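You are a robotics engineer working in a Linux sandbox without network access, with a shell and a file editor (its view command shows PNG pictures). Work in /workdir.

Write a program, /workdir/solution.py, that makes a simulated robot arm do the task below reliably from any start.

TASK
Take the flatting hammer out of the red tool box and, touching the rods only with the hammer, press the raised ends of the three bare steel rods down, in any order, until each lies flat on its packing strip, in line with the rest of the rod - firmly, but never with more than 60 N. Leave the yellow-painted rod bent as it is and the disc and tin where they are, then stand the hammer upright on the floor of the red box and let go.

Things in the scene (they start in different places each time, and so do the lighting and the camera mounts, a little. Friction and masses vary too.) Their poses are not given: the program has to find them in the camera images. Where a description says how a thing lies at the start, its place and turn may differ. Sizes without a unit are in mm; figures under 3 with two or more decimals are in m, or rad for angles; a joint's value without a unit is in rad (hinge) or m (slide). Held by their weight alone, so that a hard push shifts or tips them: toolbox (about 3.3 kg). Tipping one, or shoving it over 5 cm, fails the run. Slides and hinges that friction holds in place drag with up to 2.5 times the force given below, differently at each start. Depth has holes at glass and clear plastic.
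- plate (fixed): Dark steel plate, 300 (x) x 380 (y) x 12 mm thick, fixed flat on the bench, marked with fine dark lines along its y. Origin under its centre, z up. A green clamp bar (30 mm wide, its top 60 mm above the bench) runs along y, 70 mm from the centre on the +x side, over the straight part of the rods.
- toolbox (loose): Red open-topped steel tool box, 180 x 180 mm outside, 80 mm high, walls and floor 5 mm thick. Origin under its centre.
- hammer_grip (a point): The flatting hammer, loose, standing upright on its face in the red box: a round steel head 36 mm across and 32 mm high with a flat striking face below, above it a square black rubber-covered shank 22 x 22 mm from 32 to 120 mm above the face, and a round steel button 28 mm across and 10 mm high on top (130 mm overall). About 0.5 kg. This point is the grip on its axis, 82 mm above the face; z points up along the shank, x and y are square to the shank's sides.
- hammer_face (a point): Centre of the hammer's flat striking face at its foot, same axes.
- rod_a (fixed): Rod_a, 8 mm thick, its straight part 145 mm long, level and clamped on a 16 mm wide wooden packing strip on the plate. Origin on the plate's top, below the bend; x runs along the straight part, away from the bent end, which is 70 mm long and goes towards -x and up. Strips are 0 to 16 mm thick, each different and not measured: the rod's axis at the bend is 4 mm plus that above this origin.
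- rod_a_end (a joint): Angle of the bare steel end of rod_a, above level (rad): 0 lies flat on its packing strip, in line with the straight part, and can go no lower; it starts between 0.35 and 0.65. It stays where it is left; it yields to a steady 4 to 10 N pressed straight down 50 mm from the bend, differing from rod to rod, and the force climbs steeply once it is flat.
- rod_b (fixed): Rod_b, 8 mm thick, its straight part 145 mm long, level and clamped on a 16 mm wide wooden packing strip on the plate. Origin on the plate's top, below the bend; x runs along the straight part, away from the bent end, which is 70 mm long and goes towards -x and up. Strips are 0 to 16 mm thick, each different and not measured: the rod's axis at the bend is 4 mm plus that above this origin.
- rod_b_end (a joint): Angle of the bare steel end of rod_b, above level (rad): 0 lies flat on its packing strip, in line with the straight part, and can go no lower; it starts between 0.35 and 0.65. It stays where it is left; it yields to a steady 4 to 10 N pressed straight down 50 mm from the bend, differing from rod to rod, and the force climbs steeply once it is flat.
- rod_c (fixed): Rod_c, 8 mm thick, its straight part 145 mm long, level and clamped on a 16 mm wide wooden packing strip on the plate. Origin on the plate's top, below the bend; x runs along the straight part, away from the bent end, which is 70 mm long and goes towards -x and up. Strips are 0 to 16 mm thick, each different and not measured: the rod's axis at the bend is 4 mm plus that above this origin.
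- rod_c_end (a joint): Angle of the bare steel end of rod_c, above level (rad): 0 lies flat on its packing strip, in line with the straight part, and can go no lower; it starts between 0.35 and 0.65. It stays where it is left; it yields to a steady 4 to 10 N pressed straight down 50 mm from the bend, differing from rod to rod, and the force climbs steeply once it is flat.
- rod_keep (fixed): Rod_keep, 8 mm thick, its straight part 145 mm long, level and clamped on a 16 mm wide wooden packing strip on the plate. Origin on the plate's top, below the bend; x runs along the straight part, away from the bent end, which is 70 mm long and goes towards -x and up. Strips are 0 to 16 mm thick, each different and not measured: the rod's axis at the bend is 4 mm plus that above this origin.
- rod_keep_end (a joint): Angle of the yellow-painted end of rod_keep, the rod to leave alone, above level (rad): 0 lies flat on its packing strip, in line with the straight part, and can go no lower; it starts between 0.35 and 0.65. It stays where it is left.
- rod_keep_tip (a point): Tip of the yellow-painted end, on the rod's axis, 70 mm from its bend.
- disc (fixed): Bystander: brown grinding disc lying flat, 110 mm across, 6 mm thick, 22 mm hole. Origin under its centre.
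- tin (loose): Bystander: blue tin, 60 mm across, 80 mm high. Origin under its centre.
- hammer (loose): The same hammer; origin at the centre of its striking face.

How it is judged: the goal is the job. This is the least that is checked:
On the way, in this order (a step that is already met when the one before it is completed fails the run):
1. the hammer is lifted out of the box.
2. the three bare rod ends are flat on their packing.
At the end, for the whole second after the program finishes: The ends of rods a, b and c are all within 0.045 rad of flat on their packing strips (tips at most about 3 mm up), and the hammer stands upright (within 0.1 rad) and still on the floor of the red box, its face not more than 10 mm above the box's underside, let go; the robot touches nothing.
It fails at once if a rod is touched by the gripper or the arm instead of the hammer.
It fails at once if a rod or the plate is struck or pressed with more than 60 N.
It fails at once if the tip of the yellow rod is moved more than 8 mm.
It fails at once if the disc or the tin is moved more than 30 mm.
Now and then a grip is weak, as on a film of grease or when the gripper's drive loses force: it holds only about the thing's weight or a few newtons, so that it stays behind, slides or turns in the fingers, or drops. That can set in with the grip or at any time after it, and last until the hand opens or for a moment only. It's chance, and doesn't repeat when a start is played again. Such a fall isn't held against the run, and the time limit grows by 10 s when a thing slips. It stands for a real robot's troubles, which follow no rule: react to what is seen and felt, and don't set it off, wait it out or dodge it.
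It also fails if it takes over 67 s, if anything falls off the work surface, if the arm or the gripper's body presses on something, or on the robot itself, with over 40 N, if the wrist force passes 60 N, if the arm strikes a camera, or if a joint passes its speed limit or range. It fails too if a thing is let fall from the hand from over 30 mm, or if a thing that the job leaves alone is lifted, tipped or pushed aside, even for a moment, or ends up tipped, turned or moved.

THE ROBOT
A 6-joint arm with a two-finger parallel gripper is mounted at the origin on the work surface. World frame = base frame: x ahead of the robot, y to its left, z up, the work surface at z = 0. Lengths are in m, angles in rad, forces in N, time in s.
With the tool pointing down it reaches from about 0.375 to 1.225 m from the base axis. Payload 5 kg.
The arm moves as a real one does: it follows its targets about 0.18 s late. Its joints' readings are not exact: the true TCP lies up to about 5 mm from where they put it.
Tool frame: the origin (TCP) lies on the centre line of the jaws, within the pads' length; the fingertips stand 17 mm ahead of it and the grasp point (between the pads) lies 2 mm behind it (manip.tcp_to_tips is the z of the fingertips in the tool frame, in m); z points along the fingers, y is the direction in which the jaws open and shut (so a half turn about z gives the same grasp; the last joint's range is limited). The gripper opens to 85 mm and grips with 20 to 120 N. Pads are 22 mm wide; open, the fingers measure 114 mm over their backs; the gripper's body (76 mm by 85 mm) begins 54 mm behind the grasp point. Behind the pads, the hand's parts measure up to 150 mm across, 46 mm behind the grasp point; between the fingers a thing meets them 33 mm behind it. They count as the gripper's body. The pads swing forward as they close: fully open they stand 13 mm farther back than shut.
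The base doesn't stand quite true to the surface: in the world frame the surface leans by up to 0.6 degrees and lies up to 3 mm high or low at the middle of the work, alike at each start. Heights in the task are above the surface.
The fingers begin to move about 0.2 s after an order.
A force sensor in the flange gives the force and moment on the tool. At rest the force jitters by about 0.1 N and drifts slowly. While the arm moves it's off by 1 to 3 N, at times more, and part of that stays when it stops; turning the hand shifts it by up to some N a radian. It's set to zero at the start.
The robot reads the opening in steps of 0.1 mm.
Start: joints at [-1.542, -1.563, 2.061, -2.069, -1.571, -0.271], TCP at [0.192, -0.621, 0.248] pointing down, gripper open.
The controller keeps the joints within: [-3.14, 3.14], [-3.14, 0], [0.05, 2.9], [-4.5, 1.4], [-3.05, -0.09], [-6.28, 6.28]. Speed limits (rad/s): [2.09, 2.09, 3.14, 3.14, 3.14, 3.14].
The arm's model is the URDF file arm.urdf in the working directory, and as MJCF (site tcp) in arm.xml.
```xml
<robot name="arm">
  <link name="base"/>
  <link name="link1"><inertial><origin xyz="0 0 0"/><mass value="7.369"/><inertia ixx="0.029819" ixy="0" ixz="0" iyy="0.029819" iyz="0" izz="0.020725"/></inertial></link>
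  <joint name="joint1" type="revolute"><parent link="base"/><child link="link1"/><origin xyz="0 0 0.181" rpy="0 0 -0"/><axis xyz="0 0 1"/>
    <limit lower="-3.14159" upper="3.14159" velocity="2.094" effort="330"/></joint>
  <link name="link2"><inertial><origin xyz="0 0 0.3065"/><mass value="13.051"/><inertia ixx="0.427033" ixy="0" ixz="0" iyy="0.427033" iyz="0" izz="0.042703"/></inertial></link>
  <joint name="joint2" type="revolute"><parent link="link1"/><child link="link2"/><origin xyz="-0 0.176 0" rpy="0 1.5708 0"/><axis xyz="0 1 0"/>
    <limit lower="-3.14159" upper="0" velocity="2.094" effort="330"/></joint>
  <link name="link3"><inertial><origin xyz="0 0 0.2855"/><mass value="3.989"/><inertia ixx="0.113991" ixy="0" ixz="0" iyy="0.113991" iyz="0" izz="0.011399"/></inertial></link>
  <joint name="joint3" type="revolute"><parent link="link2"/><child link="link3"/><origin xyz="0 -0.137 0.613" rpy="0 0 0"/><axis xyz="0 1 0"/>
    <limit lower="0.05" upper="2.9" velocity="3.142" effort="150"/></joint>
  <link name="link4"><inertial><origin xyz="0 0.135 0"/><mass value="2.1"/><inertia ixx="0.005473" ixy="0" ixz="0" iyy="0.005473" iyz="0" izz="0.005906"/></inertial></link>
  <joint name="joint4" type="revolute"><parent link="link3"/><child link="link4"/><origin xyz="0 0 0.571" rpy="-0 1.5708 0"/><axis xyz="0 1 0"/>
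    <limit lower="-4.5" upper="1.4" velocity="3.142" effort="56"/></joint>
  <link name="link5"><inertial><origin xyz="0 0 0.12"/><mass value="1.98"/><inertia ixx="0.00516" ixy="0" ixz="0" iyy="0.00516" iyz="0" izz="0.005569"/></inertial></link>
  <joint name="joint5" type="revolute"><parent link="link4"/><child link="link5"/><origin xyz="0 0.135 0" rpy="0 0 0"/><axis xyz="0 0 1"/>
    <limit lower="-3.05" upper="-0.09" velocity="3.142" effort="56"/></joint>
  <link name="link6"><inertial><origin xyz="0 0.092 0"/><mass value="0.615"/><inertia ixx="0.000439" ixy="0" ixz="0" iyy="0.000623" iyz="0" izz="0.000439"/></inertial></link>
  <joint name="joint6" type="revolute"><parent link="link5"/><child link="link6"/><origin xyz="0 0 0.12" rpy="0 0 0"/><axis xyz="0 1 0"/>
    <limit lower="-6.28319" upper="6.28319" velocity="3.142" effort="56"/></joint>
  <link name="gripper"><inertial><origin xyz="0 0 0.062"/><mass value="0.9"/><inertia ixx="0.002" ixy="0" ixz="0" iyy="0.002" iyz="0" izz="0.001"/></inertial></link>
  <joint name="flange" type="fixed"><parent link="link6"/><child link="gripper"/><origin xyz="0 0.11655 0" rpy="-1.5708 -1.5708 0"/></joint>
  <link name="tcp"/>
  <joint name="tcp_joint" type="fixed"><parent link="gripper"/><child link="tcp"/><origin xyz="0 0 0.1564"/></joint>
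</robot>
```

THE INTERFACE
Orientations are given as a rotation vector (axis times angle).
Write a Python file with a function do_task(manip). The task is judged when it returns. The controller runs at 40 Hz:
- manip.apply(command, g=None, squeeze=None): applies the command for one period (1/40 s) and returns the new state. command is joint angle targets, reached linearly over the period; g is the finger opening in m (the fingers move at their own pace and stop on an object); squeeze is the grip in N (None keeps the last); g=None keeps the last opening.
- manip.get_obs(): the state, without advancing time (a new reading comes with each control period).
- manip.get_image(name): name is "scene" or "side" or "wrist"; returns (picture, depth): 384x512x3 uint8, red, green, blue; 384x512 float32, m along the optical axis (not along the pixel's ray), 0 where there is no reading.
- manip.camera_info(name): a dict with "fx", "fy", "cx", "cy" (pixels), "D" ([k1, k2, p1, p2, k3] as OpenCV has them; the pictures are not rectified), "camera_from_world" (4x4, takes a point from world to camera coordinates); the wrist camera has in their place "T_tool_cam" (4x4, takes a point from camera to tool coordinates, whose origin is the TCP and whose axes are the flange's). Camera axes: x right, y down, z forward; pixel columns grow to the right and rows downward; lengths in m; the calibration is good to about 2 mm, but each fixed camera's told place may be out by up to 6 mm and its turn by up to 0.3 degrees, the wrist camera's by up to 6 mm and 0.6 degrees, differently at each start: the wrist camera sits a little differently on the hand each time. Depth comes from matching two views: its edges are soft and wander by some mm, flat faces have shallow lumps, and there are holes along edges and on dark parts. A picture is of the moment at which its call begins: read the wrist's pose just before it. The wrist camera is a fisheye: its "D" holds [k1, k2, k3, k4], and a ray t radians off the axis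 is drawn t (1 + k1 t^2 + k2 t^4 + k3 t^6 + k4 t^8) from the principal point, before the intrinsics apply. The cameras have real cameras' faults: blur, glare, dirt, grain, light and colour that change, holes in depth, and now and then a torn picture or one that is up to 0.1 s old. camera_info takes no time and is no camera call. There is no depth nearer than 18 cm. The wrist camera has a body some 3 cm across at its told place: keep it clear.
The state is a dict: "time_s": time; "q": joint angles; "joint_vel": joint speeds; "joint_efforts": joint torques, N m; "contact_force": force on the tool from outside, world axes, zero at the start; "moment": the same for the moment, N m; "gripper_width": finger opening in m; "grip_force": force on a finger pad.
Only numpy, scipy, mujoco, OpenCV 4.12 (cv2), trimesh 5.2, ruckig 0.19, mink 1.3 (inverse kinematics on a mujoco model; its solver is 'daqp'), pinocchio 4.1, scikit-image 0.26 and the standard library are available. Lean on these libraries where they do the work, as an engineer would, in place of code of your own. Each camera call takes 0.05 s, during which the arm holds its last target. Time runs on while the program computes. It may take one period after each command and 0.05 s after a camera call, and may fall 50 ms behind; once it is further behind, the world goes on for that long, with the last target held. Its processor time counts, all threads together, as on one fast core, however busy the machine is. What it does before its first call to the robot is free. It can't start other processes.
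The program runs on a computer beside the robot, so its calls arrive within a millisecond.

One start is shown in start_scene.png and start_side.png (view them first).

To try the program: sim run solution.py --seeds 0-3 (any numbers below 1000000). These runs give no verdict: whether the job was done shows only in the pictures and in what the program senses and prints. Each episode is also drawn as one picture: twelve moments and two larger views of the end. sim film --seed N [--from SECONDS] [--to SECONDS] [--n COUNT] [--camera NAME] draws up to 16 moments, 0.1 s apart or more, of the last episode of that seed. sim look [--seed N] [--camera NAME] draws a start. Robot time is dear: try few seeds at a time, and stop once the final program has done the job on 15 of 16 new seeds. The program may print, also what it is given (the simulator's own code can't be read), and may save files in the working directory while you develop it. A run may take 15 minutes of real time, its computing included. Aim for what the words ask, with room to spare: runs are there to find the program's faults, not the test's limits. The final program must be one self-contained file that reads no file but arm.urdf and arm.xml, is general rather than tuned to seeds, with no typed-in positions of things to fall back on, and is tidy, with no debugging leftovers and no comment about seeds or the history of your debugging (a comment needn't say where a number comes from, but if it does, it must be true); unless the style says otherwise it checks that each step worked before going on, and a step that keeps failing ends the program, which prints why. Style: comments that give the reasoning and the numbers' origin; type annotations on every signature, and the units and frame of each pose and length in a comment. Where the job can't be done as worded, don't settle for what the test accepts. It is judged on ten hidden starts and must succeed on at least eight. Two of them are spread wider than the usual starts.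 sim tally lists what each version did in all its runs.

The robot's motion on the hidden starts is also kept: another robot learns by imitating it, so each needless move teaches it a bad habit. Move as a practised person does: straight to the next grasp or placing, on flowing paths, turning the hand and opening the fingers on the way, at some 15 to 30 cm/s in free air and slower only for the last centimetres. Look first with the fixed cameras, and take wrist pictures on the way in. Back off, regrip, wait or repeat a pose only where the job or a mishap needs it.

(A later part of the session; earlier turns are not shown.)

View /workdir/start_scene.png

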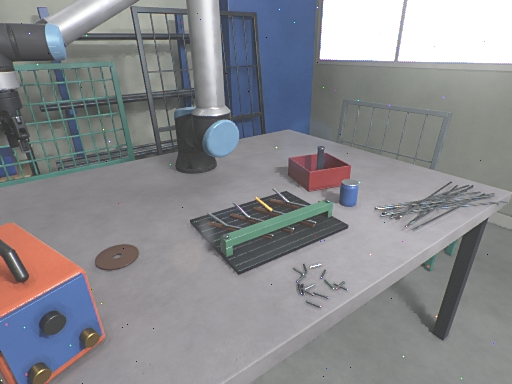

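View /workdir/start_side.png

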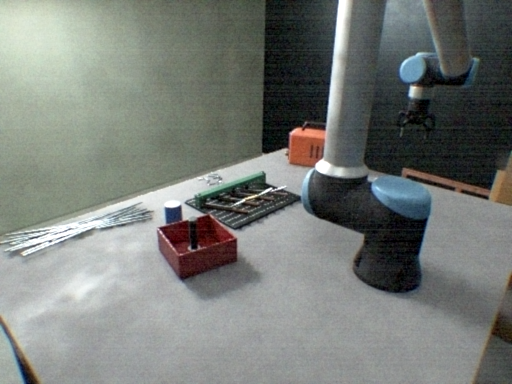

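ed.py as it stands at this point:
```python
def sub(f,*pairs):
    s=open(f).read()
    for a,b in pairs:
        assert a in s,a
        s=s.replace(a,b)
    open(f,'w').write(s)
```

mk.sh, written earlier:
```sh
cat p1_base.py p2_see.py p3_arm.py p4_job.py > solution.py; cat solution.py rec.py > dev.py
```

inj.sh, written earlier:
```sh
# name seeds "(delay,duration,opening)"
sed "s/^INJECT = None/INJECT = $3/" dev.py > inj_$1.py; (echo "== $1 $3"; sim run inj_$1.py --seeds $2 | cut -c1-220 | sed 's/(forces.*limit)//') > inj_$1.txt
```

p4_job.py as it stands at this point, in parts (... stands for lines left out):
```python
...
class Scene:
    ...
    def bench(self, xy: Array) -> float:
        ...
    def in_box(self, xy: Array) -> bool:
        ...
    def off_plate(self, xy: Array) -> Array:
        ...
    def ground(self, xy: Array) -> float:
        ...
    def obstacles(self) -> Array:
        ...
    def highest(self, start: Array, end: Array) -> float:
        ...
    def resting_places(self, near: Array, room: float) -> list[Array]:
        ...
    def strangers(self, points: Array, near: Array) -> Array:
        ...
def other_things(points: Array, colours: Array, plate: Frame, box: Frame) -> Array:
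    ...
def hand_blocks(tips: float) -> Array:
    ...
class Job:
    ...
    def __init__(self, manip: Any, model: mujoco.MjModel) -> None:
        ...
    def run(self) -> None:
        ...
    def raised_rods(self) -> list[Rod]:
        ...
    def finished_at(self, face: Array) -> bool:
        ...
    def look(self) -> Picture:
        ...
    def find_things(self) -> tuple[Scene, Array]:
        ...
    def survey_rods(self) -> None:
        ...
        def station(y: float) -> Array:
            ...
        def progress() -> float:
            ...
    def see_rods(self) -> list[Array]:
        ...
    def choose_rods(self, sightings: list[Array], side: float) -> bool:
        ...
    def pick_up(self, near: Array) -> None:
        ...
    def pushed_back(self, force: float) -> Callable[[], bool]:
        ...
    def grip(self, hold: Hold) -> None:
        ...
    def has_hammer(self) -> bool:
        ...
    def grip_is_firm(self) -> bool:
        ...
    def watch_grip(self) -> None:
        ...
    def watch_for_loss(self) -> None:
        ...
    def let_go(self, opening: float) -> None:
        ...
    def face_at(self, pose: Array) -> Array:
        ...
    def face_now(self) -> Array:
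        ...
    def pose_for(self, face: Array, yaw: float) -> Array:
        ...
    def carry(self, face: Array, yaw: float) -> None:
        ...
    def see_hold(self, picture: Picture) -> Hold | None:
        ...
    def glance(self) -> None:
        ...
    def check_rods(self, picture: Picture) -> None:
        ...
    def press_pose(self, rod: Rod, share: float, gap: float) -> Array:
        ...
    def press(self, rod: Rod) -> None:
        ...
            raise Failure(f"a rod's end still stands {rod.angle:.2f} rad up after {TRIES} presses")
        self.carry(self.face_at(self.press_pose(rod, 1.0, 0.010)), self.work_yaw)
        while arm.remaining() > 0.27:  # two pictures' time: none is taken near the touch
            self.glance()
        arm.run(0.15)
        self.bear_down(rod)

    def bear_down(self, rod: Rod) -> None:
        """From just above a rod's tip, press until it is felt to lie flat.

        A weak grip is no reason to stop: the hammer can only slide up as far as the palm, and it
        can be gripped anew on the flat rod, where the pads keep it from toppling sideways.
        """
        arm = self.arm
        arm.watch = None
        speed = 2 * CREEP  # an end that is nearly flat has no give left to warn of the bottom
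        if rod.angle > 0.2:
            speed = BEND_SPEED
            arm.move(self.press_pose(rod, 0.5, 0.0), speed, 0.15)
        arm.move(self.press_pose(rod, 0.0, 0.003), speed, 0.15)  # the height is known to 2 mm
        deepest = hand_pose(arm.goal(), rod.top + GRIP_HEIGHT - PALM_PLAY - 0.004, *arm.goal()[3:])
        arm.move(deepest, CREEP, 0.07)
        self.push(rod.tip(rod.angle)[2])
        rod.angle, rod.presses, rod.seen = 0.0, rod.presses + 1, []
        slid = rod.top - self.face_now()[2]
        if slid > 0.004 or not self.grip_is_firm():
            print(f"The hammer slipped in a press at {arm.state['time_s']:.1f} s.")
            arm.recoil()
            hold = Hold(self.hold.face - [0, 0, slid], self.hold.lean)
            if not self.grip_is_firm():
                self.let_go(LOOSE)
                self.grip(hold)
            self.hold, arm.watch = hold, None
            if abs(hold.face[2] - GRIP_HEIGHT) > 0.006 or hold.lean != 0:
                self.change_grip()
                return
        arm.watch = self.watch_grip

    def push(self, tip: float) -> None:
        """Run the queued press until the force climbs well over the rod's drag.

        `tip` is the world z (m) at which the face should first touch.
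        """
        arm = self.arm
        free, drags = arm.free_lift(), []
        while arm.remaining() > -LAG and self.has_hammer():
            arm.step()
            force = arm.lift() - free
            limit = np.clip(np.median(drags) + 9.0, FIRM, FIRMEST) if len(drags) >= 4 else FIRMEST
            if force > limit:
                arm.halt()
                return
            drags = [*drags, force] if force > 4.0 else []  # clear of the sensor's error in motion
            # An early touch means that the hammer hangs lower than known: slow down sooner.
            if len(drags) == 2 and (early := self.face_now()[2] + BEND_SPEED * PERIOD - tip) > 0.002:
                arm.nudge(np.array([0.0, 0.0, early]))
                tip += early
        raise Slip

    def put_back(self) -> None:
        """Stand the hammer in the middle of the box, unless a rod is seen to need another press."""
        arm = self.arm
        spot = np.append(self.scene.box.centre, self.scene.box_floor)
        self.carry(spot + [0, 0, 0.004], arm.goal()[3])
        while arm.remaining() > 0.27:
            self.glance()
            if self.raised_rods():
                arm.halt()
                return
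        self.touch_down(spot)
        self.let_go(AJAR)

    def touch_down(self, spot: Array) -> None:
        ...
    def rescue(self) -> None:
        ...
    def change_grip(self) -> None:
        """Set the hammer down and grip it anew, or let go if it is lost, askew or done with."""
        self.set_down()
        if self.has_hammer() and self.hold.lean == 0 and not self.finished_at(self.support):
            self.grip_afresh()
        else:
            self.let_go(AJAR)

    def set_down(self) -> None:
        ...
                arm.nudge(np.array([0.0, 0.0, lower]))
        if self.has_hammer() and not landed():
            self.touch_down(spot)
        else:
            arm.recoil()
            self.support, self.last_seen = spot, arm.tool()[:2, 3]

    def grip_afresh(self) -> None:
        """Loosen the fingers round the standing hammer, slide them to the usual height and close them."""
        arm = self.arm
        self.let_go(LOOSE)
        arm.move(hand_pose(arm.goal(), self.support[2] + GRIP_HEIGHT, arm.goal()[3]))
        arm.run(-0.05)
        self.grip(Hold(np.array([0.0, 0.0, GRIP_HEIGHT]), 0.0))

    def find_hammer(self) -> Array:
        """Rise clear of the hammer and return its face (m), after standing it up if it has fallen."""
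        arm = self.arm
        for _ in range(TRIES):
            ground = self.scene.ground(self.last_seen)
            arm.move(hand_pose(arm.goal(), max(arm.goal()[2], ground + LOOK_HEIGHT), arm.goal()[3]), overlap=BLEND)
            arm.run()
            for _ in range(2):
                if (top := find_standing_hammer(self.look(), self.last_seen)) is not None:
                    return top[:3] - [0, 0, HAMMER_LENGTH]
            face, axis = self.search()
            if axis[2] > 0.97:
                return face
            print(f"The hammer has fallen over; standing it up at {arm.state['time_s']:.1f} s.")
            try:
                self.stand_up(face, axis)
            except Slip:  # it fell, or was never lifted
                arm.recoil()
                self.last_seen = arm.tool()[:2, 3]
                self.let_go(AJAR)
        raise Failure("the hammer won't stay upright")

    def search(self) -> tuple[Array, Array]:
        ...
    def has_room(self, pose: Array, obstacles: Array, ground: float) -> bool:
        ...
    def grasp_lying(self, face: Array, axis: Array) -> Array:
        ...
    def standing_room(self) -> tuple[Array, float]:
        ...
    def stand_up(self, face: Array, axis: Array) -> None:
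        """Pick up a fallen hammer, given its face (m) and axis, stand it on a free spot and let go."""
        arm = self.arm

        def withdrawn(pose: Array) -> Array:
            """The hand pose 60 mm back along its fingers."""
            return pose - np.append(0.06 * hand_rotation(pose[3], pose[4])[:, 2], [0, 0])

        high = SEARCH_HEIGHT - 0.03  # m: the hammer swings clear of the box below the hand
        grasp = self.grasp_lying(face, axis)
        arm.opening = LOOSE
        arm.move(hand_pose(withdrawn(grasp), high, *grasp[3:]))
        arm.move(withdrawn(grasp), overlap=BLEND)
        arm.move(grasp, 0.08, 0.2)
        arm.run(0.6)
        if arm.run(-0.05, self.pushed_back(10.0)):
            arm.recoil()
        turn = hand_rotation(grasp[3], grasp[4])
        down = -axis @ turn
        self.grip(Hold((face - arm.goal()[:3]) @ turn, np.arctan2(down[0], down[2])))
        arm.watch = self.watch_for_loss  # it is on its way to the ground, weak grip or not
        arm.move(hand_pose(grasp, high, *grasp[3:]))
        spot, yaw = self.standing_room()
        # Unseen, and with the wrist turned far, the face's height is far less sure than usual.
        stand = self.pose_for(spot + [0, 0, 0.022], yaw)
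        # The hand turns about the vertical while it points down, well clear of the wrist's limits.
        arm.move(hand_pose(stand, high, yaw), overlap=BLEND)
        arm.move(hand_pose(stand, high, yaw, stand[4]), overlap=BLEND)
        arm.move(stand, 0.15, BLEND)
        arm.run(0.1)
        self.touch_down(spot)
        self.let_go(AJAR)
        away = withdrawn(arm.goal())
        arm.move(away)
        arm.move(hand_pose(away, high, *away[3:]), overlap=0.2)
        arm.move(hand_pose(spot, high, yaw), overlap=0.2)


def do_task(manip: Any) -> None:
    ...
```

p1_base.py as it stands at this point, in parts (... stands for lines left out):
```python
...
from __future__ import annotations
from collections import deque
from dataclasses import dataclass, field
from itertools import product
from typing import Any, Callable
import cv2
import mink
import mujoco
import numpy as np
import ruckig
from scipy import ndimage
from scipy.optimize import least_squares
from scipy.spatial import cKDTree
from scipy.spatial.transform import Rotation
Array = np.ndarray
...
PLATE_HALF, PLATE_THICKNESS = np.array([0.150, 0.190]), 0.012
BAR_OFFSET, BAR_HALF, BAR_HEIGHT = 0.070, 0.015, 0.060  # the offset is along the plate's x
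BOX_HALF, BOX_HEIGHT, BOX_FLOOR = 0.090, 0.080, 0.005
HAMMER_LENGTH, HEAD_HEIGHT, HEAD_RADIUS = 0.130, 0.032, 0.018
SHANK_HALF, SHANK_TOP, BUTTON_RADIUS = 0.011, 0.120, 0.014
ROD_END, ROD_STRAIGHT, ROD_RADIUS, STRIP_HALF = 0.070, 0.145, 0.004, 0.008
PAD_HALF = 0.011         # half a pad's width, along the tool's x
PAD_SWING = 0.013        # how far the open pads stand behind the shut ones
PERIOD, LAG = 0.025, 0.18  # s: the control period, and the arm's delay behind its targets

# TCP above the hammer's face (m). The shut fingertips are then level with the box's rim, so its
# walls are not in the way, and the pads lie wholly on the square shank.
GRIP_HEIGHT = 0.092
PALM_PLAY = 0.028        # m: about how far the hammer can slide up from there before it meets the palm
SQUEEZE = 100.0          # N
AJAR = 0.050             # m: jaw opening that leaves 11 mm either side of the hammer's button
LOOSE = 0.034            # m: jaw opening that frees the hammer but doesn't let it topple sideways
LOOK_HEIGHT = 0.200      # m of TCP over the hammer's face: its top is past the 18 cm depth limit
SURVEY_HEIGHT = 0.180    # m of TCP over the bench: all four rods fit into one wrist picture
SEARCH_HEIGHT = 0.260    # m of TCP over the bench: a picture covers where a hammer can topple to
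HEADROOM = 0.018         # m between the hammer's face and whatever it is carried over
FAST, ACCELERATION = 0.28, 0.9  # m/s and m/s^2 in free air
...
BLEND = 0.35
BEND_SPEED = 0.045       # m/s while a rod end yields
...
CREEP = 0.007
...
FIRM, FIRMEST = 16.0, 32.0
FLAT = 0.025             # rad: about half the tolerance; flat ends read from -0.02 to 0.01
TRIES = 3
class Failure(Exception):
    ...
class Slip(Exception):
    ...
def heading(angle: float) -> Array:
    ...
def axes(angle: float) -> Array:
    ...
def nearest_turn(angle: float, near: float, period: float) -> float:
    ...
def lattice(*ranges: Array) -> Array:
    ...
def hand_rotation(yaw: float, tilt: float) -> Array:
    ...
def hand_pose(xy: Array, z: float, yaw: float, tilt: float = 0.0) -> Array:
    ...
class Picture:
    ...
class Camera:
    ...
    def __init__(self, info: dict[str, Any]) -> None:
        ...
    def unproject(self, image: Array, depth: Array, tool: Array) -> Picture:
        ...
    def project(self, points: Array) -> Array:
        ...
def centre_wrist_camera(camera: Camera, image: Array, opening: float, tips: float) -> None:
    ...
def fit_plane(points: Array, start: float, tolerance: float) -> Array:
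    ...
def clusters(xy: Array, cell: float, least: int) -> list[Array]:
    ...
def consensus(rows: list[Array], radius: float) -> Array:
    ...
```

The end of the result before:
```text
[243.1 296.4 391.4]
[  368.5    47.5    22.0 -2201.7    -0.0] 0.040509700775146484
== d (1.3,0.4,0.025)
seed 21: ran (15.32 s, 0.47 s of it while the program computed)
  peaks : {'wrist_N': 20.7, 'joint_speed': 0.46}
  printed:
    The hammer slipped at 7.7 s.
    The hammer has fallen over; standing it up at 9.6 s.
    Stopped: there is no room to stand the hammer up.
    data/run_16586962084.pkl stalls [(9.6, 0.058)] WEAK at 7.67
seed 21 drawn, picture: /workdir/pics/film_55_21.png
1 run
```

```bash
cd /workdir; python - <<'E'
from ed import sub
sub('p4_job.py',('''        self.grip(Hold((face - arm.goal()[:3]) @ turn, np.arctan2(down[0], down[2])))
''','''        # Leaning more than 85 degrees would bring the wrist down to the bench; the hammer rights
        # itself from the few degrees that this may leave.
        lean = np.clip(np.arctan2(down[0], down[2]), np.radians(-85), np.radians(85))
        self.grip(Hold((face - arm.goal()[:3]) @ turn, lean))
'''))
E
sh mk.sh; sh inj.sh d 21 "(1.3,0.4,0.025)"; cat inj_d.txt; sim film --seed 21 --from 10 --to 27 --n 16 --camera side
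```

```text
== d (1.3,0.4,0.025)
seed 21: ran (37.52 s, 0.42 s of it while the program computed)
  peaks : {'wrist_N': 25.41, 'joint_speed': 0.48}
  printed:
    The hammer slipped at 7.7 s.
    The hammer has fallen over; standing it up at 9.6 s.
      landed 8.1 mm, tilt 1.48, face [-0.092 -0.     0.005] at [ 0.414  0.077 -0.003] 0.019584
      press 24.9-26.7 angle 0.58 stop 0.2 mm at 19 N, mid-drag 8
      press 27.6-29.3 angle 0.57 stop 0.3 mm at 26 N, mid-drag 16
      press 30.1-31.6 angle 0.41 stop 0.6 mm at 19 N, mid-drag 10
      landed 0.2 mm, tilt 0.00, face [0.    0.    0.092] at [0.376 0.402 0.004] 0.020672
    Done: the hammer stands in the box; the rod ends read -0.012, -0.004, -0.011 (rad).
    data/run_16650417660.pkl stalls [(9.6, 0.058)] WEAK at 7.67
seed 21 drawn, picture: /workdir/pics/film_56_21.png
1 run
picture: /workdir/pics/part_13_21.png
```

```bash
cd /workdir; md5sum solution.py; sim run solution.py --seeds 1000-1007 | cut -c1-200 | sed 's/(forces.*limit)//'
```

```text
8943fc06ed4c774f170506a7d404c1f9  solution.py
seed 1000: ran (20.7 s, 0.05 s of it while the program computed)
  peaks : {'wrist_N': 19.92, 'joint_speed': 0.31}
  printed:
    Done: the hammer stands in the box; the rod ends read -0.003, -0.005, -0.012 (rad).
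seed 1001: ran (20.27 s, 0.05 s of it while the program computed)
  peaks : {'wrist_N': 22.55, 'joint_speed': 0.42}
  printed:
    The hammer slipped at 6.2 s.
    Done: the hammer stands in the box; the rod ends read -0.009, -0.005, -0.009 (rad).
seed 1002: ran (20.8 s, 0.05 s of it while the program computed)
  peaks : {'wrist_N': 26.19, 'joint_speed': 0.35}
  printed:
    Done: the hammer stands in the box; the rod ends read -0.016, -0.008, -0.001 (rad).
seed 1003: ran (19.73 s, 0.06 s of it while the program computed)
  peaks : {'wrist_N': 26.72, 'joint_speed': 0.37}
  printed:
    Done: the hammer stands in the box; the rod ends read -0.011, -0.008, -0.007 (rad).
seed 1004: ran (21.05 s)
  peaks : {'wrist_N': 27.99, 'joint_speed': 0.38}
  printed:
    Done: the hammer stands in the box; the rod ends read -0.009, -0.011, -0.007 (rad).
seed 1005: ran (20.75 s)
  peaks : {'wrist_N': 24.01, 'joint_speed': 0.37}
  printed:
    Done: the hammer stands in the box; the rod ends read -0.006, -0.011, -0.014 (rad).
seed 1006: stopped at 14.32 s: the arm or the gripper's body pressed on something with over 40 N (gripper body/arm wrist3 on hammer_c1) (14.32 s, 0.05 s of it while the program computed)
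  peaks : {'wrist_N': 28.9, 'joint_speed': 0.29}
  printed:
    The hammer slipped at 6.2 s.
    The hammer slipped in a press at 13.3 s.
seed 1007: ran (20.83 s, 0.06 s of it while the program computed)
  peaks : {'wrist_N': 25.05, 'joint_speed': 0.42}
  printed:
    Done: the hammer stands in the box; the rod ends read -0.011, -0.009, -0.012 (rad).
seed 1000 drawn, picture: /workdir/pics/film_64_1000.png
seed 1001 drawn, picture: /workdir/pics/film_64_1001.png
seed 1002 drawn, picture: /workdir/pics/film_64_1002.png
seed 1003 drawn, picture: /workdir/pics/film_64_1003.png
seed 1004 drawn, picture: /workdir/pics/film_64_1004.png
seed 1005 drawn, picture: /workdir/pics/film_64_1005.png
seed 1006 drawn, picture: /workdir/pics/film_64_1006.png
seed 1007 drawn, picture: /workdir/pics/film_64_1007.png
8 run
```

```bash
cd /workdir; sim film --seed 1006 --from 5.8 --to 13.3 --n 16 --camera wrist; sim film --seed 1006 --from 12.8 --to 14.32 --n 16 --camera wrist; sim film --seed 1006 --from 12.8 --to 14.32 --n 4 --camera scene
```

View /workdir/pics/part_14_1006.png

View /workdir/pics/part_15_1006.png

View /workdir/pics/film_64_1006.png

```text
picture: /workdir/pics/part_14_1006.png
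picture: /workdir/pics/part_15_1006.png
picture: /workdir/pics/part_16_1006.png
```

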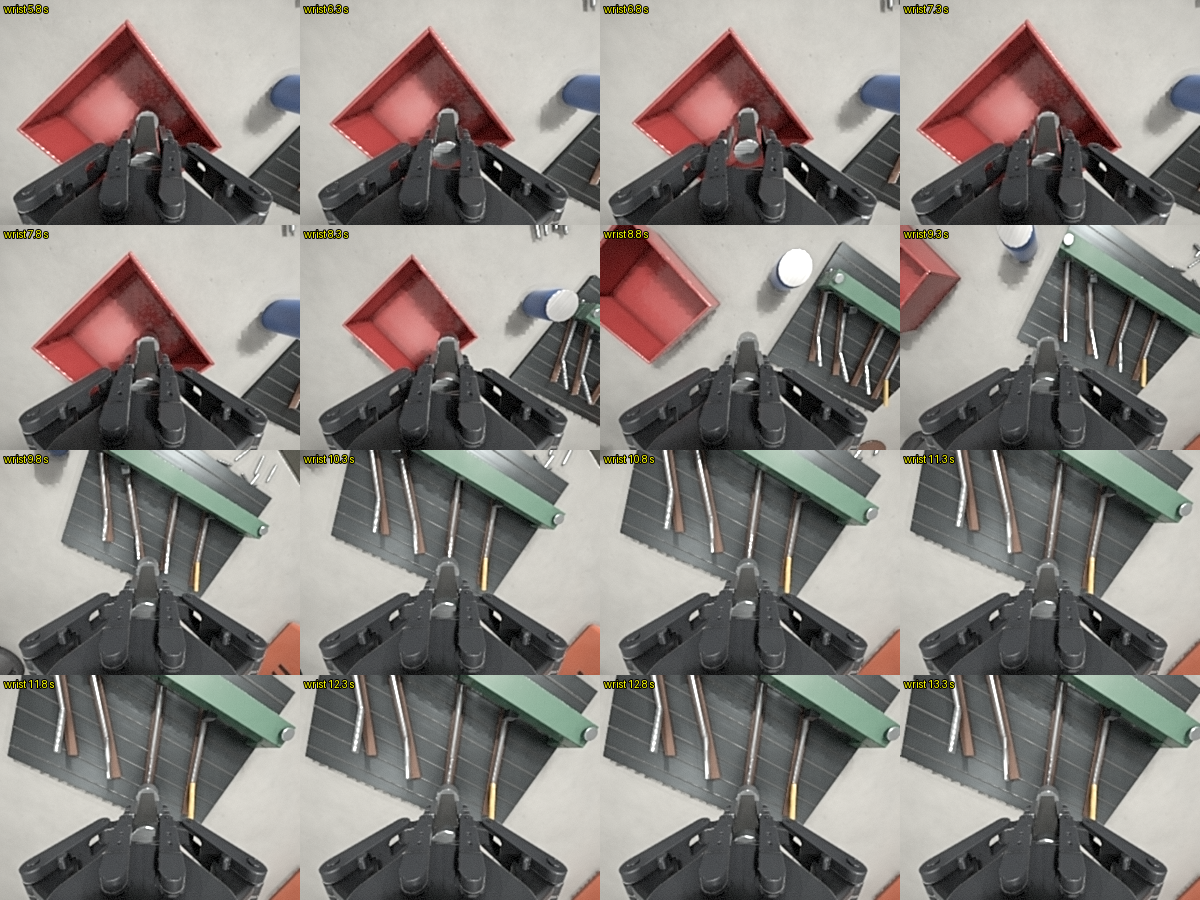

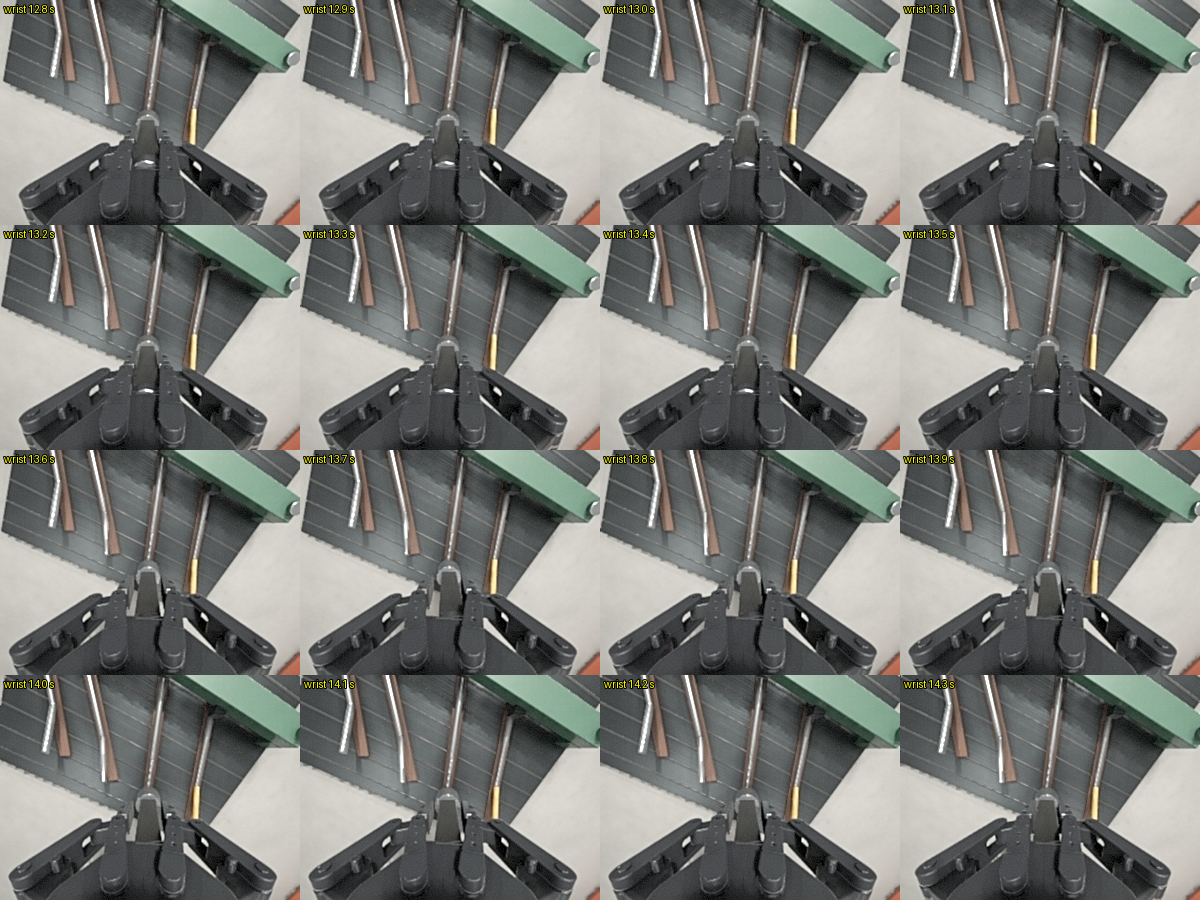

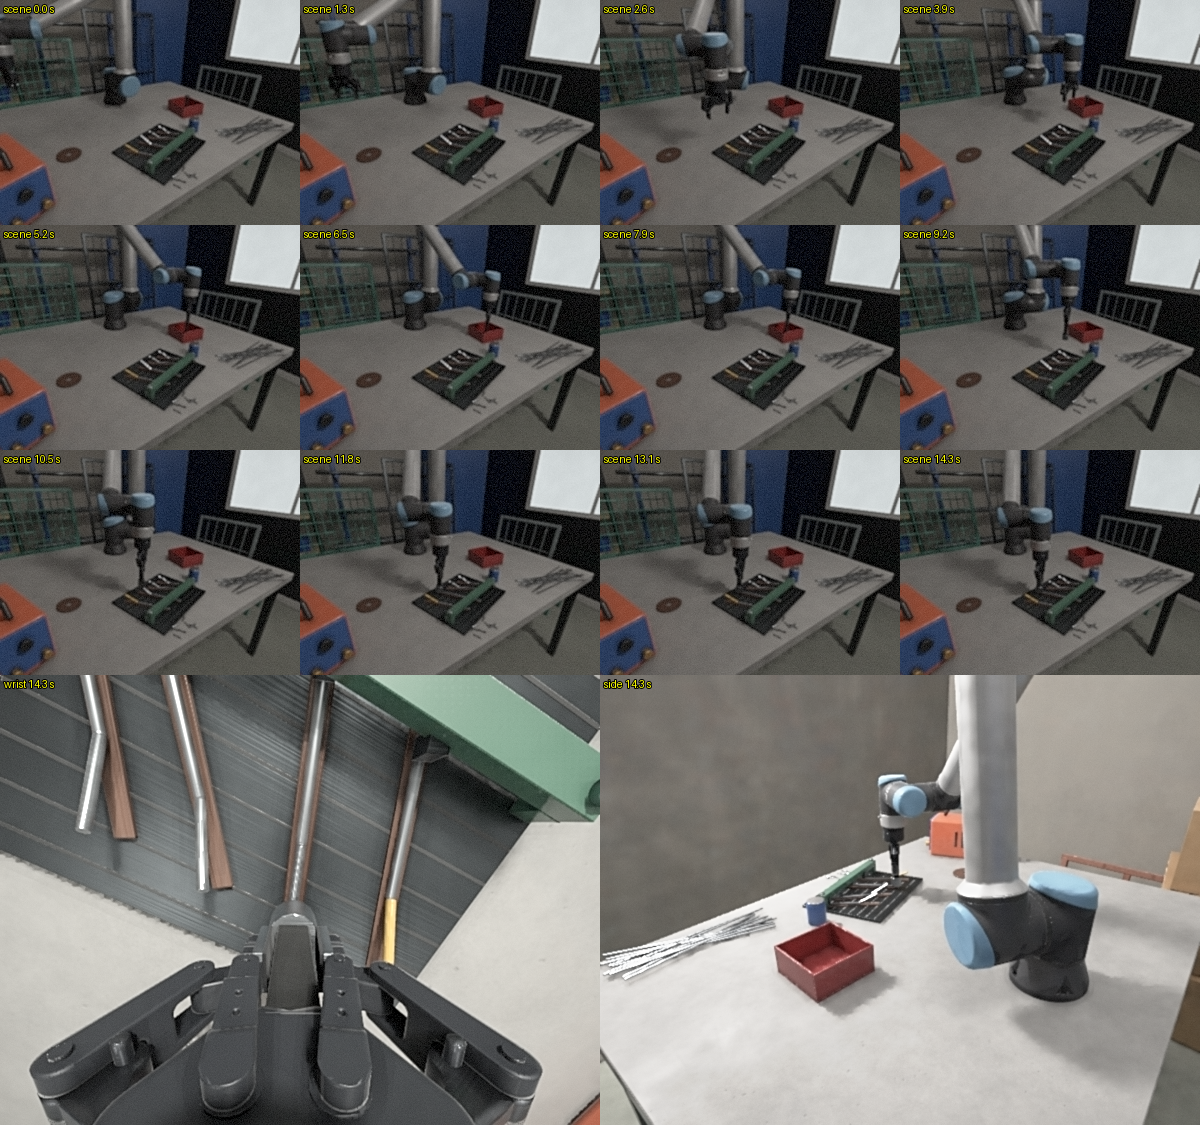

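```bash
cd /workdir; python - <<'E'
from ed import sub
s=open('p4_job.py').read()
a=s.index("    def bear_down(self");b=s.index("    def put_back(self")
s=s[:a]+'''    def bear_down(self, rod: Rod) -> None:
        """From just above a rod's tip, press until it is felt to lie flat.

        In a weak grip the press is finished slowly: the hammer slides up until it meets the hand,
        and is gripped anew on the flat rod, where the pads keep it from toppling sideways.
        """
        arm = self.arm
        arm.watch = None
        speed = 2 * CREEP  # an end that is nearly flat has no give left to warn of the bottom
        if rod.angle > 0.2:
            speed = BEND_SPEED
            arm.move(self.press_pose(rod, 0.5, 0.0), speed, 0.15)
        arm.move(self.press_pose(rod, 0.0, 0.003), speed, 0.15)  # the height is known to 2 mm
        arm.move(hand_pose(arm.goal(), rod.top + GRIP_HEIGHT - PALM_PLAY, *arm.goal()[3:]), CREEP, 0.07)
        self.push(rod.tip(rod.angle)[2])
        rod.angle, rod.presses, rod.seen = 0.0, rod.presses + 1, []
        slid = rod.top - self.face_now()[2]  # m up into the hand
        if abs(slid) > 0.004 or not self.grip_is_firm():
            print(f"The hammer slipped in a press at {arm.state['time_s']:.1f} s.")
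            arm.recoil()
            if not self.grip_is_firm() or slid > 0.013:  # only a lasting weakness lets it slide so far
                self.grip_afresh(rod.top)
            else:
                self.hold.face[2] -= slid
                if abs(self.hold.face[2] - GRIP_HEIGHT) > 0.008:
                    self.change_grip()
                    return
        arm.watch = self.watch_grip

    def push(self, tip: float) -> None:
        """Run the queued press until the force climbs well over the rod's drag.

        `tip` is the world z (m) at which the face should first touch.
        """
        arm = self.arm
        free, drags, slowed = arm.free_lift(), [], False
        while arm.remaining() > -LAG and self.has_hammer():
            arm.step()
            force = arm.lift() - free
            limit = np.clip(np.median(drags) + 9.0, FIRM, FIRMEST) if len(drags) >= 4 else FIRMEST
            if force > limit:
                arm.halt()
                return
            drags = [*drags, force] if force > 4.0 else []  # clear of the sensor's error in motion
            if not slowed and not self.grip_is_firm():  # the bottom may now come at any height
                slowed, deepest = True, arm.goal()
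                arm.recoil()
                arm.move(deepest, CREEP)
            # An early touch means that the hammer hangs lower than known: slow down sooner.
            early = self.face_now()[2] + BEND_SPEED * PERIOD - tip
            if len(drags) == 2 and early > 0.002 and not slowed:
                arm.nudge(np.array([0.0, 0.0, early]))
                tip += early
        raise Slip

'''+s[b:]
a=s.index("    def grip_afresh(self");b=s.index("    def find_hammer(self")
s=s[:a]+'''    def grip_afresh(self, ground: float) -> None:
        """Loosen the fingers round the hammer standing at world z `ground` (m), and grip it as usual.

        The hand must be back at the usual height before it closes: with the hammer pushed up
        into it, the fingers' links would pinch the button.
        """
        arm = self.arm
        usual = hand_pose(arm.goal(), ground + GRIP_HEIGHT, arm.goal()[3])
        if usual[2] > arm.goal()[2]:
            arm.move(usual)  # the arm's lag matches the fingers' delay, so it can set off at once
        self.let_go(LOOSE)
        arm.move(usual)
        arm.run(-0.05)
        self.grip(Hold(np.array([0.0, 0.0, GRIP_HEIGHT]), 0.0))

'''+s[b:]
s=s.replace("            self.grip_afresh()\n","            self.grip_afresh(self.support[2])\n")
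open('p4_job.py','w').write(s)
sub('p1_base.py',("PALM_PLAY = 0.028        # m: about how far the hammer can slide up from there before it meets the palm","PALM_PLAY = 0.032        # m: more than the hammer can slide up from there before it meets the hand"))
E
sh mk.sh; sh inj.sh c 1006 "(3.7,99,0.022)"; sh inj.sh d 23 "(3.3,99,0.022)";  sh inj.sh e 12 "(3.0,99,0.022002)"; cat inj_[cde].txt
```

```text
== c (3.7,99,0.022)
seed 1006: ran (21.99 s, 0.32 s of it while the program computed)
  peaks : {'wrist_N': 24.65, 'joint_speed': 0.29}
  printed:
      press 8.4-10.6 angle 0.57 stop -0.8 mm at 16 N, mid-drag 5
    The hammer slipped in a press at 10.6 s.
      press 12.1-13.8 angle 0.54 stop 0.1 mm at 23 N, mid-drag 12
      press 14.7-16.3 angle 0.50 stop 0.5 mm at 20 N, mid-drag 9
      landed 1.4 mm, tilt 0.00, face [0.    0.    0.092] at [0.458 0.335 0.004] 0.020536
    Done: the hammer stands in the box; the rod ends read -0.012, -0.018, -0.007 (rad).
    data/run_16917941116.pkl stalls [] WEAK at 9.82
seed 1006 drawn, picture: /workdir/pics/film_65_1006.png
1 run
== d (3.3,99,0.022)
seed 23: ran (27.87 s, 0.28 s of it while the program computed)
  peaks : {'wrist_N': 20.66, 'joint_speed': 0.33}
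  printed:
      press 8.3-15.7 angle 0.63 stop -13.3 mm at 18 N, mid-drag 13
    The hammer slipped in a press at 15.7 s.
      press 17.7-19.6 angle 0.60 stop -0.6 mm at 19 N, mid-drag 9
      press 20.4-22.2 angle 0.54 stop -0.5 mm at 22 N, mid-drag 12
      landed -0.8 mm, tilt 0.00, face [0.    0.    0.092] at [0.485 0.32  0.005] 0.020536
    Done: the hammer stands in the box; the rod ends read -0.006, -0.011, -0.008 (rad).
    data/run_16963918499.pkl stalls [] WEAK at 8.97
seed 23 drawn, picture: /workdir/pics/film_66_23.png
1 run
== e (3.0,99,0.022002)
seed 12: ran (23.92 s, 0.37 s of it while the program computed)
  peaks : {'wrist_N': 7.75, 'joint_speed': 0.27}
  printed:
    The hammer slipped at 19.9 s.
    The hammer has fallen over; standing it up at 22.2 s.
    Stopped: the hammer fell where the fingers can't reach it without touching something.
    data/run_16995627169.pkl stalls [] WEAK at 8.82
seed 12 drawn, picture: /workdir/pics/film_67_12.png
1 run
```

```bash
cd /workdir; md5sum solution.py; sim run solution.py --seeds 2000-2007 | cut -c1-200 | sed 's/(forces.*limit)//' | grep -v 'printed:'
```

```text
d7745afdd6876aabb95ff05770e151d6  solution.py
seed 2000: ran (21.51 s, 0.06 s of it while the program computed)
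  peaks : {'wrist_N': 21.74, 'joint_speed': 0.27}
    Done: the hammer stands in the box; the rod ends read -0.008, -0.005, -0.011 (rad).
seed 2001: ran (20.07 s, 0.05 s of it while the program computed)
  peaks : {'wrist_N': 18.17, 'joint_speed': 0.33}
    Done: the hammer stands in the box; the rod ends read -0.006, -0.005, -0.007 (rad).
seed 2002: ran (20.68 s, 0.06 s of it while the program computed)
  peaks : {'wrist_N': 19.75, 'joint_speed': 0.46}
    The hammer slipped at 6.9 s.
    Done: the hammer stands in the box; the rod ends read -0.007, -0.006, -0.016 (rad).
seed 2003: ran (20.95 s, 0.05 s of it while the program computed)
  peaks : {'wrist_N': 24.42, 'joint_speed': 0.3}
    Done: the hammer stands in the box; the rod ends read -0.011, -0.010, felt flat (rad).
seed 2004: ran (23.05 s)
  peaks : {'wrist_N': 22.32, 'joint_speed': 0.28}
    Done: the hammer stands in the box; the rod ends read -0.008, -0.011, -0.014 (rad).
seed 2005: ran (21.95 s)
  peaks : {'wrist_N': 22.85, 'joint_speed': 0.28}
    Done: the hammer stands in the box; the rod ends read -0.010, -0.012, -0.004 (rad).
seed 2006: ran (21.3 s)
  peaks : {'wrist_N': 19.27, 'joint_speed': 0.32}
    Done: the hammer stands in the box; the rod ends read -0.008, -0.008, -0.014 (rad).
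seed 2007: ran (22.41 s, 0.06 s of it while the program computed)
  peaks : {'wrist_N': 22.24, 'joint_speed': 0.35}
    The hammer slipped at 7.1 s.
    Done: the hammer stands in the box; the rod ends read -0.004, -0.010, -0.003 (rad).
seed 2000 drawn, picture: /workdir/pics/film_75_2000.png
seed 2001 drawn, picture: /workdir/pics/film_75_2001.png
seed 2002 drawn, picture: /workdir/pics/film_75_2002.png
seed 2003 drawn, picture: /workdir/pics/film_75_2003.png
seed 2004 drawn, picture: /workdir/pics/film_75_2004.png
seed 2005 drawn, picture: /workdir/pics/film_75_2005.png
seed 2006 drawn, picture: /workdir/pics/film_75_2006.png
seed 2007 drawn, picture: /workdir/pics/film_75_2007.png
8 run
```

```bash
cd /workdir; sim run solution.py --seeds 2008-2015 | cut -c1-200 | sed 's/(forces.*limit)//' | grep -v 'printed:'; sim film --seed 2003 --from 15 --to 20.9 --n 12 --camera wrist
```

View /workdir/pics/part_17_2003.png

```text
seed 2008: ran (20.05 s)
  peaks : {'wrist_N': 23.85, 'joint_speed': 0.45}
    Done: the hammer stands in the box; the rod ends read -0.008, -0.015, -0.009 (rad).
seed 2009: ran (19.86 s, 0.06 s of it while the program computed)
  peaks : {'wrist_N': 25.99, 'joint_speed': 0.44}
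    Done: the hammer stands in the box; the rod ends read -0.011, -0.008, 0.001 (rad).
seed 2010: ran (21.25 s, 0.05 s of it while the program computed)
  peaks : {'wrist_N': 24.78, 'joint_speed': 0.28}
    Done: the hammer stands in the box; the rod ends read -0.010, -0.009, -0.008 (rad).
seed 2011: ran (20.42 s)
  peaks : {'wrist_N': 20.64, 'joint_speed': 0.48}
    Done: the hammer stands in the box; the rod ends read -0.011, -0.016, -0.003 (rad).
seed 2012: ran (20.4 s, 0.05 s of it while the program computed)
  peaks : {'wrist_N': 27.1, 'joint_speed': 0.4}
    Done: the hammer stands in the box; the rod ends read -0.004, -0.012, -0.007 (rad).
seed 2013: ran (19.7 s)
  peaks : {'wrist_N': 26.04, 'joint_speed': 0.41}
    Done: the hammer stands in the box; the rod ends read -0.008, -0.005, -0.017 (rad).
seed 2014: ran (21.87 s)
  peaks : {'wrist_N': 22.56, 'joint_speed': 0.38}
    Done: the hammer stands in the box; the rod ends read -0.008, -0.009, -0.007 (rad).
seed 2015: ran (21.41 s, 0.06 s of it while the program computed)
  peaks : {'wrist_N': 27.93, 'joint_speed': 0.34}
    Done: the hammer stands in the box; the rod ends read -0.012, -0.014, -0.013 (rad).
seed 2008 drawn, picture: /workdir/pics/film_83_2008.png
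seed 2009 drawn, picture: /workdir/pics/film_83_2009.png
seed 2010 drawn, picture: /workdir/pics/film_83_2010.png
seed 2011 drawn, picture: /workdir/pics/film_83_2011.png
seed 2012 drawn, picture: /workdir/pics/film_83_2012.png
seed 2013 drawn, picture: /workdir/pics/film_83_2013.png
seed 2014 drawn, picture: /workdir/pics/film_83_2014.png
seed 2015 drawn, picture: /workdir/pics/film_83_2015.png
8 run
picture: /workdir/pics/part_17_2003.png
```

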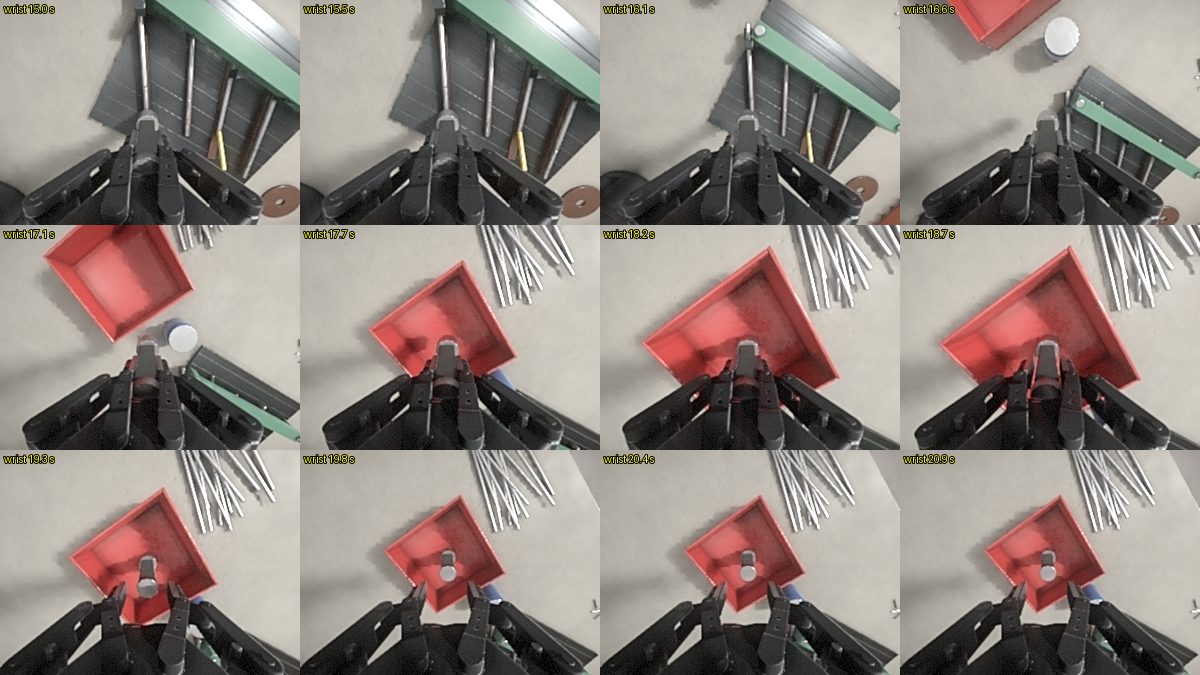

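```bash
cd /workdir; for s in $(seq 2000 2015); do sim film --seed $s --from 0 --to 99 --n 2 --camera scene; done | sed 's/picture: //' > list.txt; python - <<'E'
import cv2,numpy as np
F=[l.strip() for l in open('list.txt')];r=[]
for f in F:
    im=cv2.imread(f);h=im.shape[0];w=h*4//3
    c=[im[int(h*.36):int(h*.8),k*w+int(w*.27):k*w+int(w*.77)] for k in(0,1)]
    c=cv2.resize(np.hstack(c),(500,165),interpolation=cv2.INTER_CUBIC) if 0 else cv2.resize(np.hstack(c),(660,218),interpolation=cv2.INTER_CUBIC);cv2.putText(c,f[-8:-4],(3,14),0,.5,(0,255,255));r.append(c)
print(im.shape);r+=[r[0]*0]*2
cv2.imwrite('v.png',np.vstack([np.hstack(r[i:i+3]) for i in range(0,18,3)]))
E
sim tally | tail -32; md5sum solution.py; grep -nE 'seed|debug|pickle|open\(' solution.py; wc -l solution.py; python - <<'E'
import ast
t=ast.parse(open('/workdir/solution.py').read());src=open('/workdir/solution.py').read()
import re
for n in ast.walk(t):
    if isinstance(n,ast.FunctionDef) and (n.returns is None or any(a.annotation is None and a.arg!='self' for a in n.args.args)):print('unannotated',n.name)
    nm=n.name if isinstance(n,(ast.FunctionDef,ast.ClassDef)) else n.id if isinstance(n,ast.Name) and n.id.isupper() else None
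    if nm and len(re.findall(r'\b'+nm+r'\b',src))<2:print('unused',nm)
E
```

View /workdir/v.png

```text
(450, 1200, 3)
versions 1-21: 49 runs
version 22, inj_d.py: 1 runs, on seeds 19; peak wrist force 23 N, highest fall 67 mm, largest shift of a thing to be left alone 0 mm
version 23, inj_e.py: 1 runs, on seeds 20; peak wrist force 26 N, highest fall 119 mm, largest shift of a thing to be left alone 0 mm
version 24, inj_c.py: 1 runs, on seeds 20; peak wrist force 24 N, highest fall 59 mm, largest shift of a thing to be left alone 0 mm
version 25, inj_d.py: 1 runs, on seeds 21; peak wrist force 8 N, highest fall 71 mm, largest shift of a thing to be left alone 0 mm
version 26, inj_e.py: 1 runs, on seeds 22; peak wrist force 23 N, highest fall 0 mm, largest shift of a thing to be left alone 0 mm
version 27, inj_d.py: 1 runs, on seeds 21; peak wrist force 21 N, highest fall 71 mm, largest shift of a thing to be left alone 0 mm
version 28, inj_d.py: 1 runs, on seeds 21; peak wrist force 25 N, highest fall 71 mm, largest shift of a thing to be left alone 0 mm
version 29, solution.py: 8 runs, on seeds 1000-1007; peak wrist force 29 N, highest fall 0 mm, largest shift of a thing to be left alone 0 mm
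version 30, inj_c.py: 1 runs, on seeds 1006; peak wrist force 25 N, highest fall 0 mm, largest shift of a thing to be left alone 0 mm
version 31, inj_d.py: 1 runs, on seeds 23; peak wrist force 21 N, highest fall 0 mm, largest shift of a thing to be left alone 0 mm
version 32, inj_e.py: 1 runs, on seeds 12; peak wrist force 8 N, highest fall 3 mm, largest shift of a thing to be left alone 0 mm
version 33, solution.py as it stands: 16 runs, on seeds 2000-2015; peak wrist force 28 N, highest fall 0 mm, largest shift of a thing to be left alone 0 mm
d7745afdd6876aabb95ff05770e151d6  solution.py
1351 solution.py
unused do_task
```

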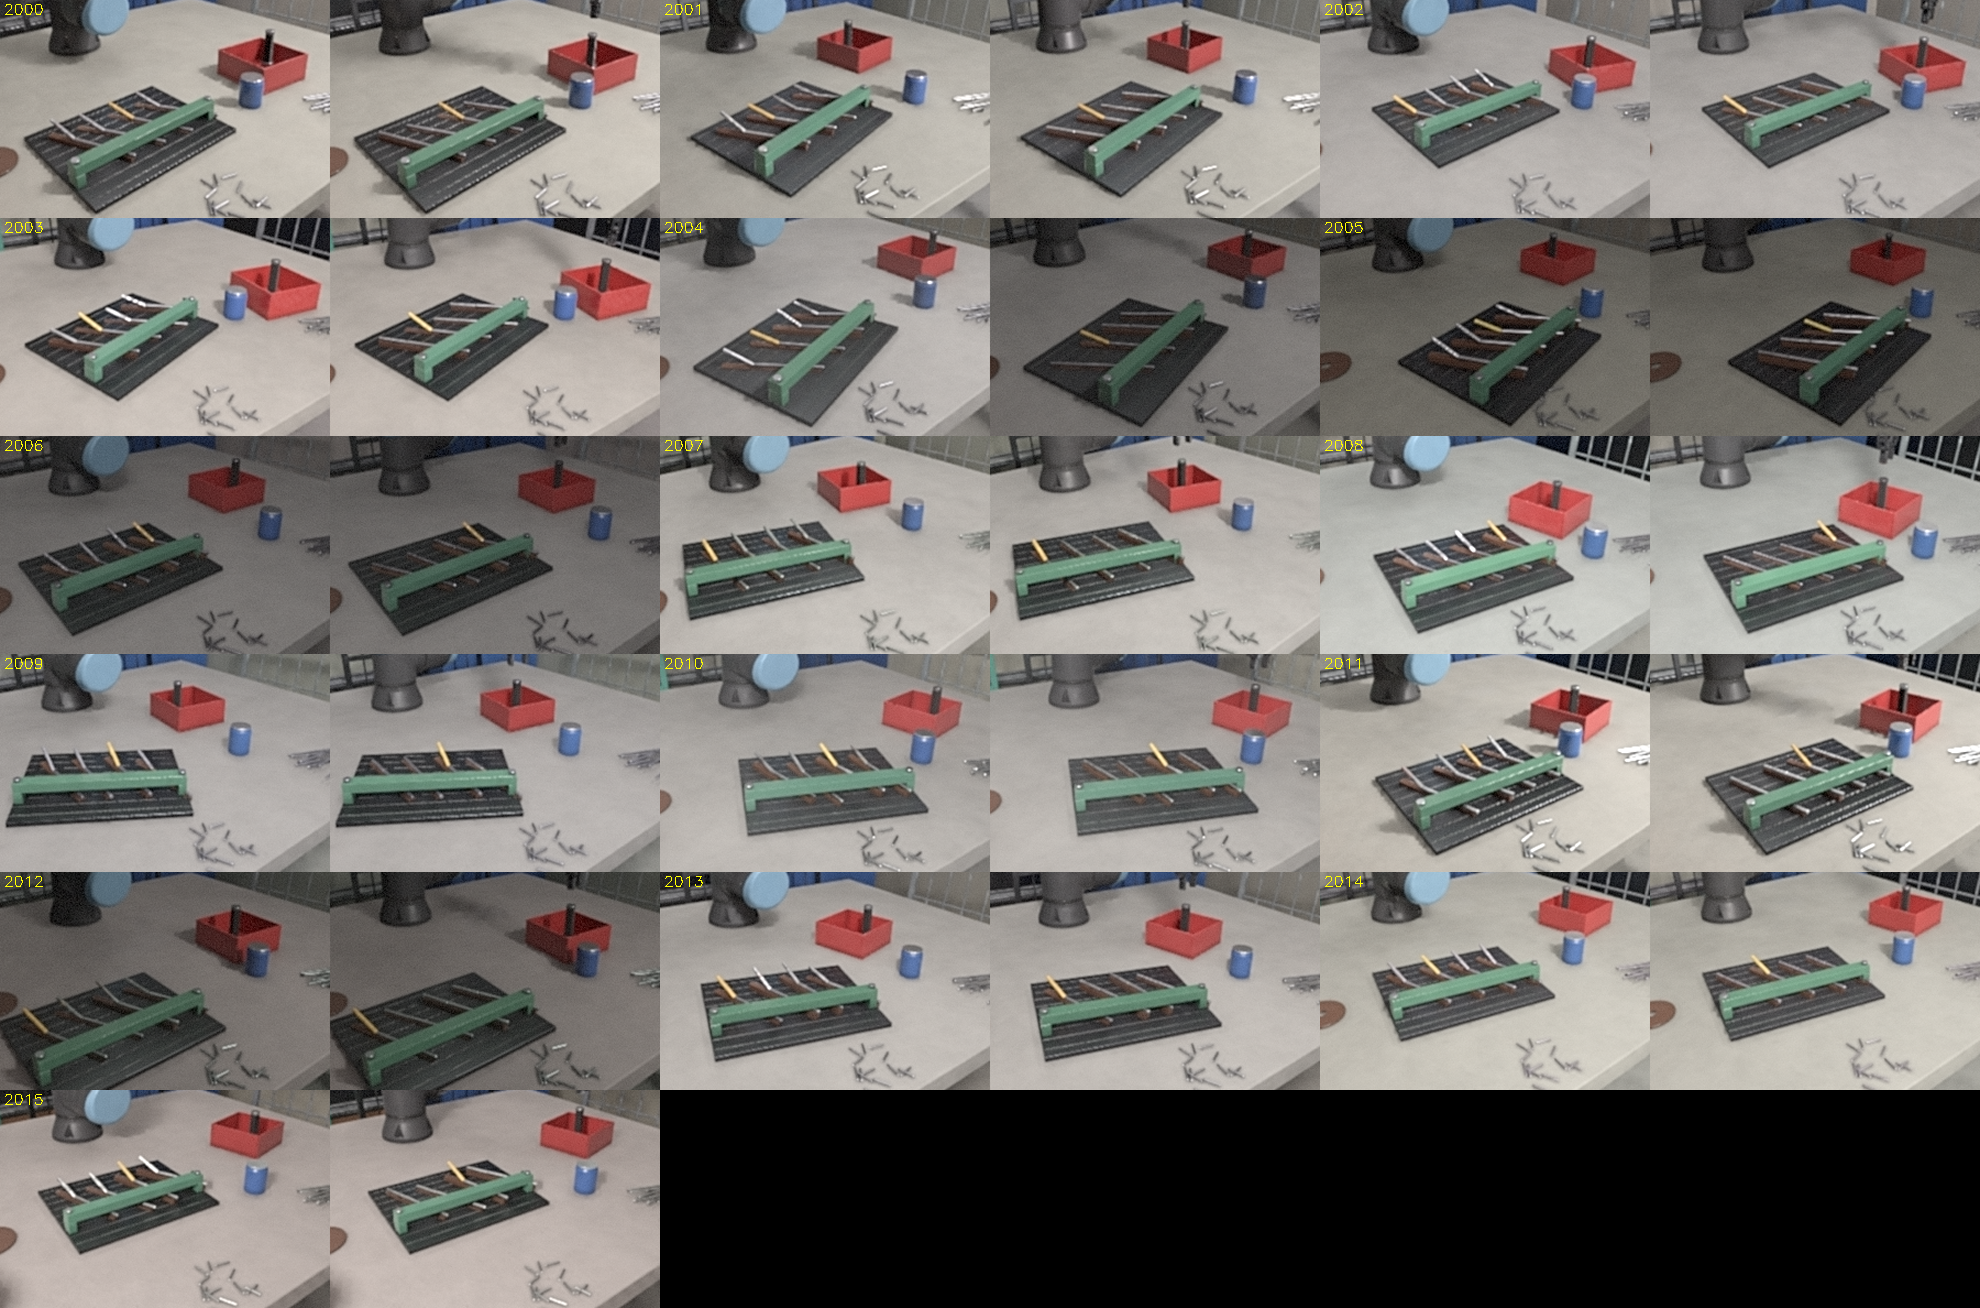

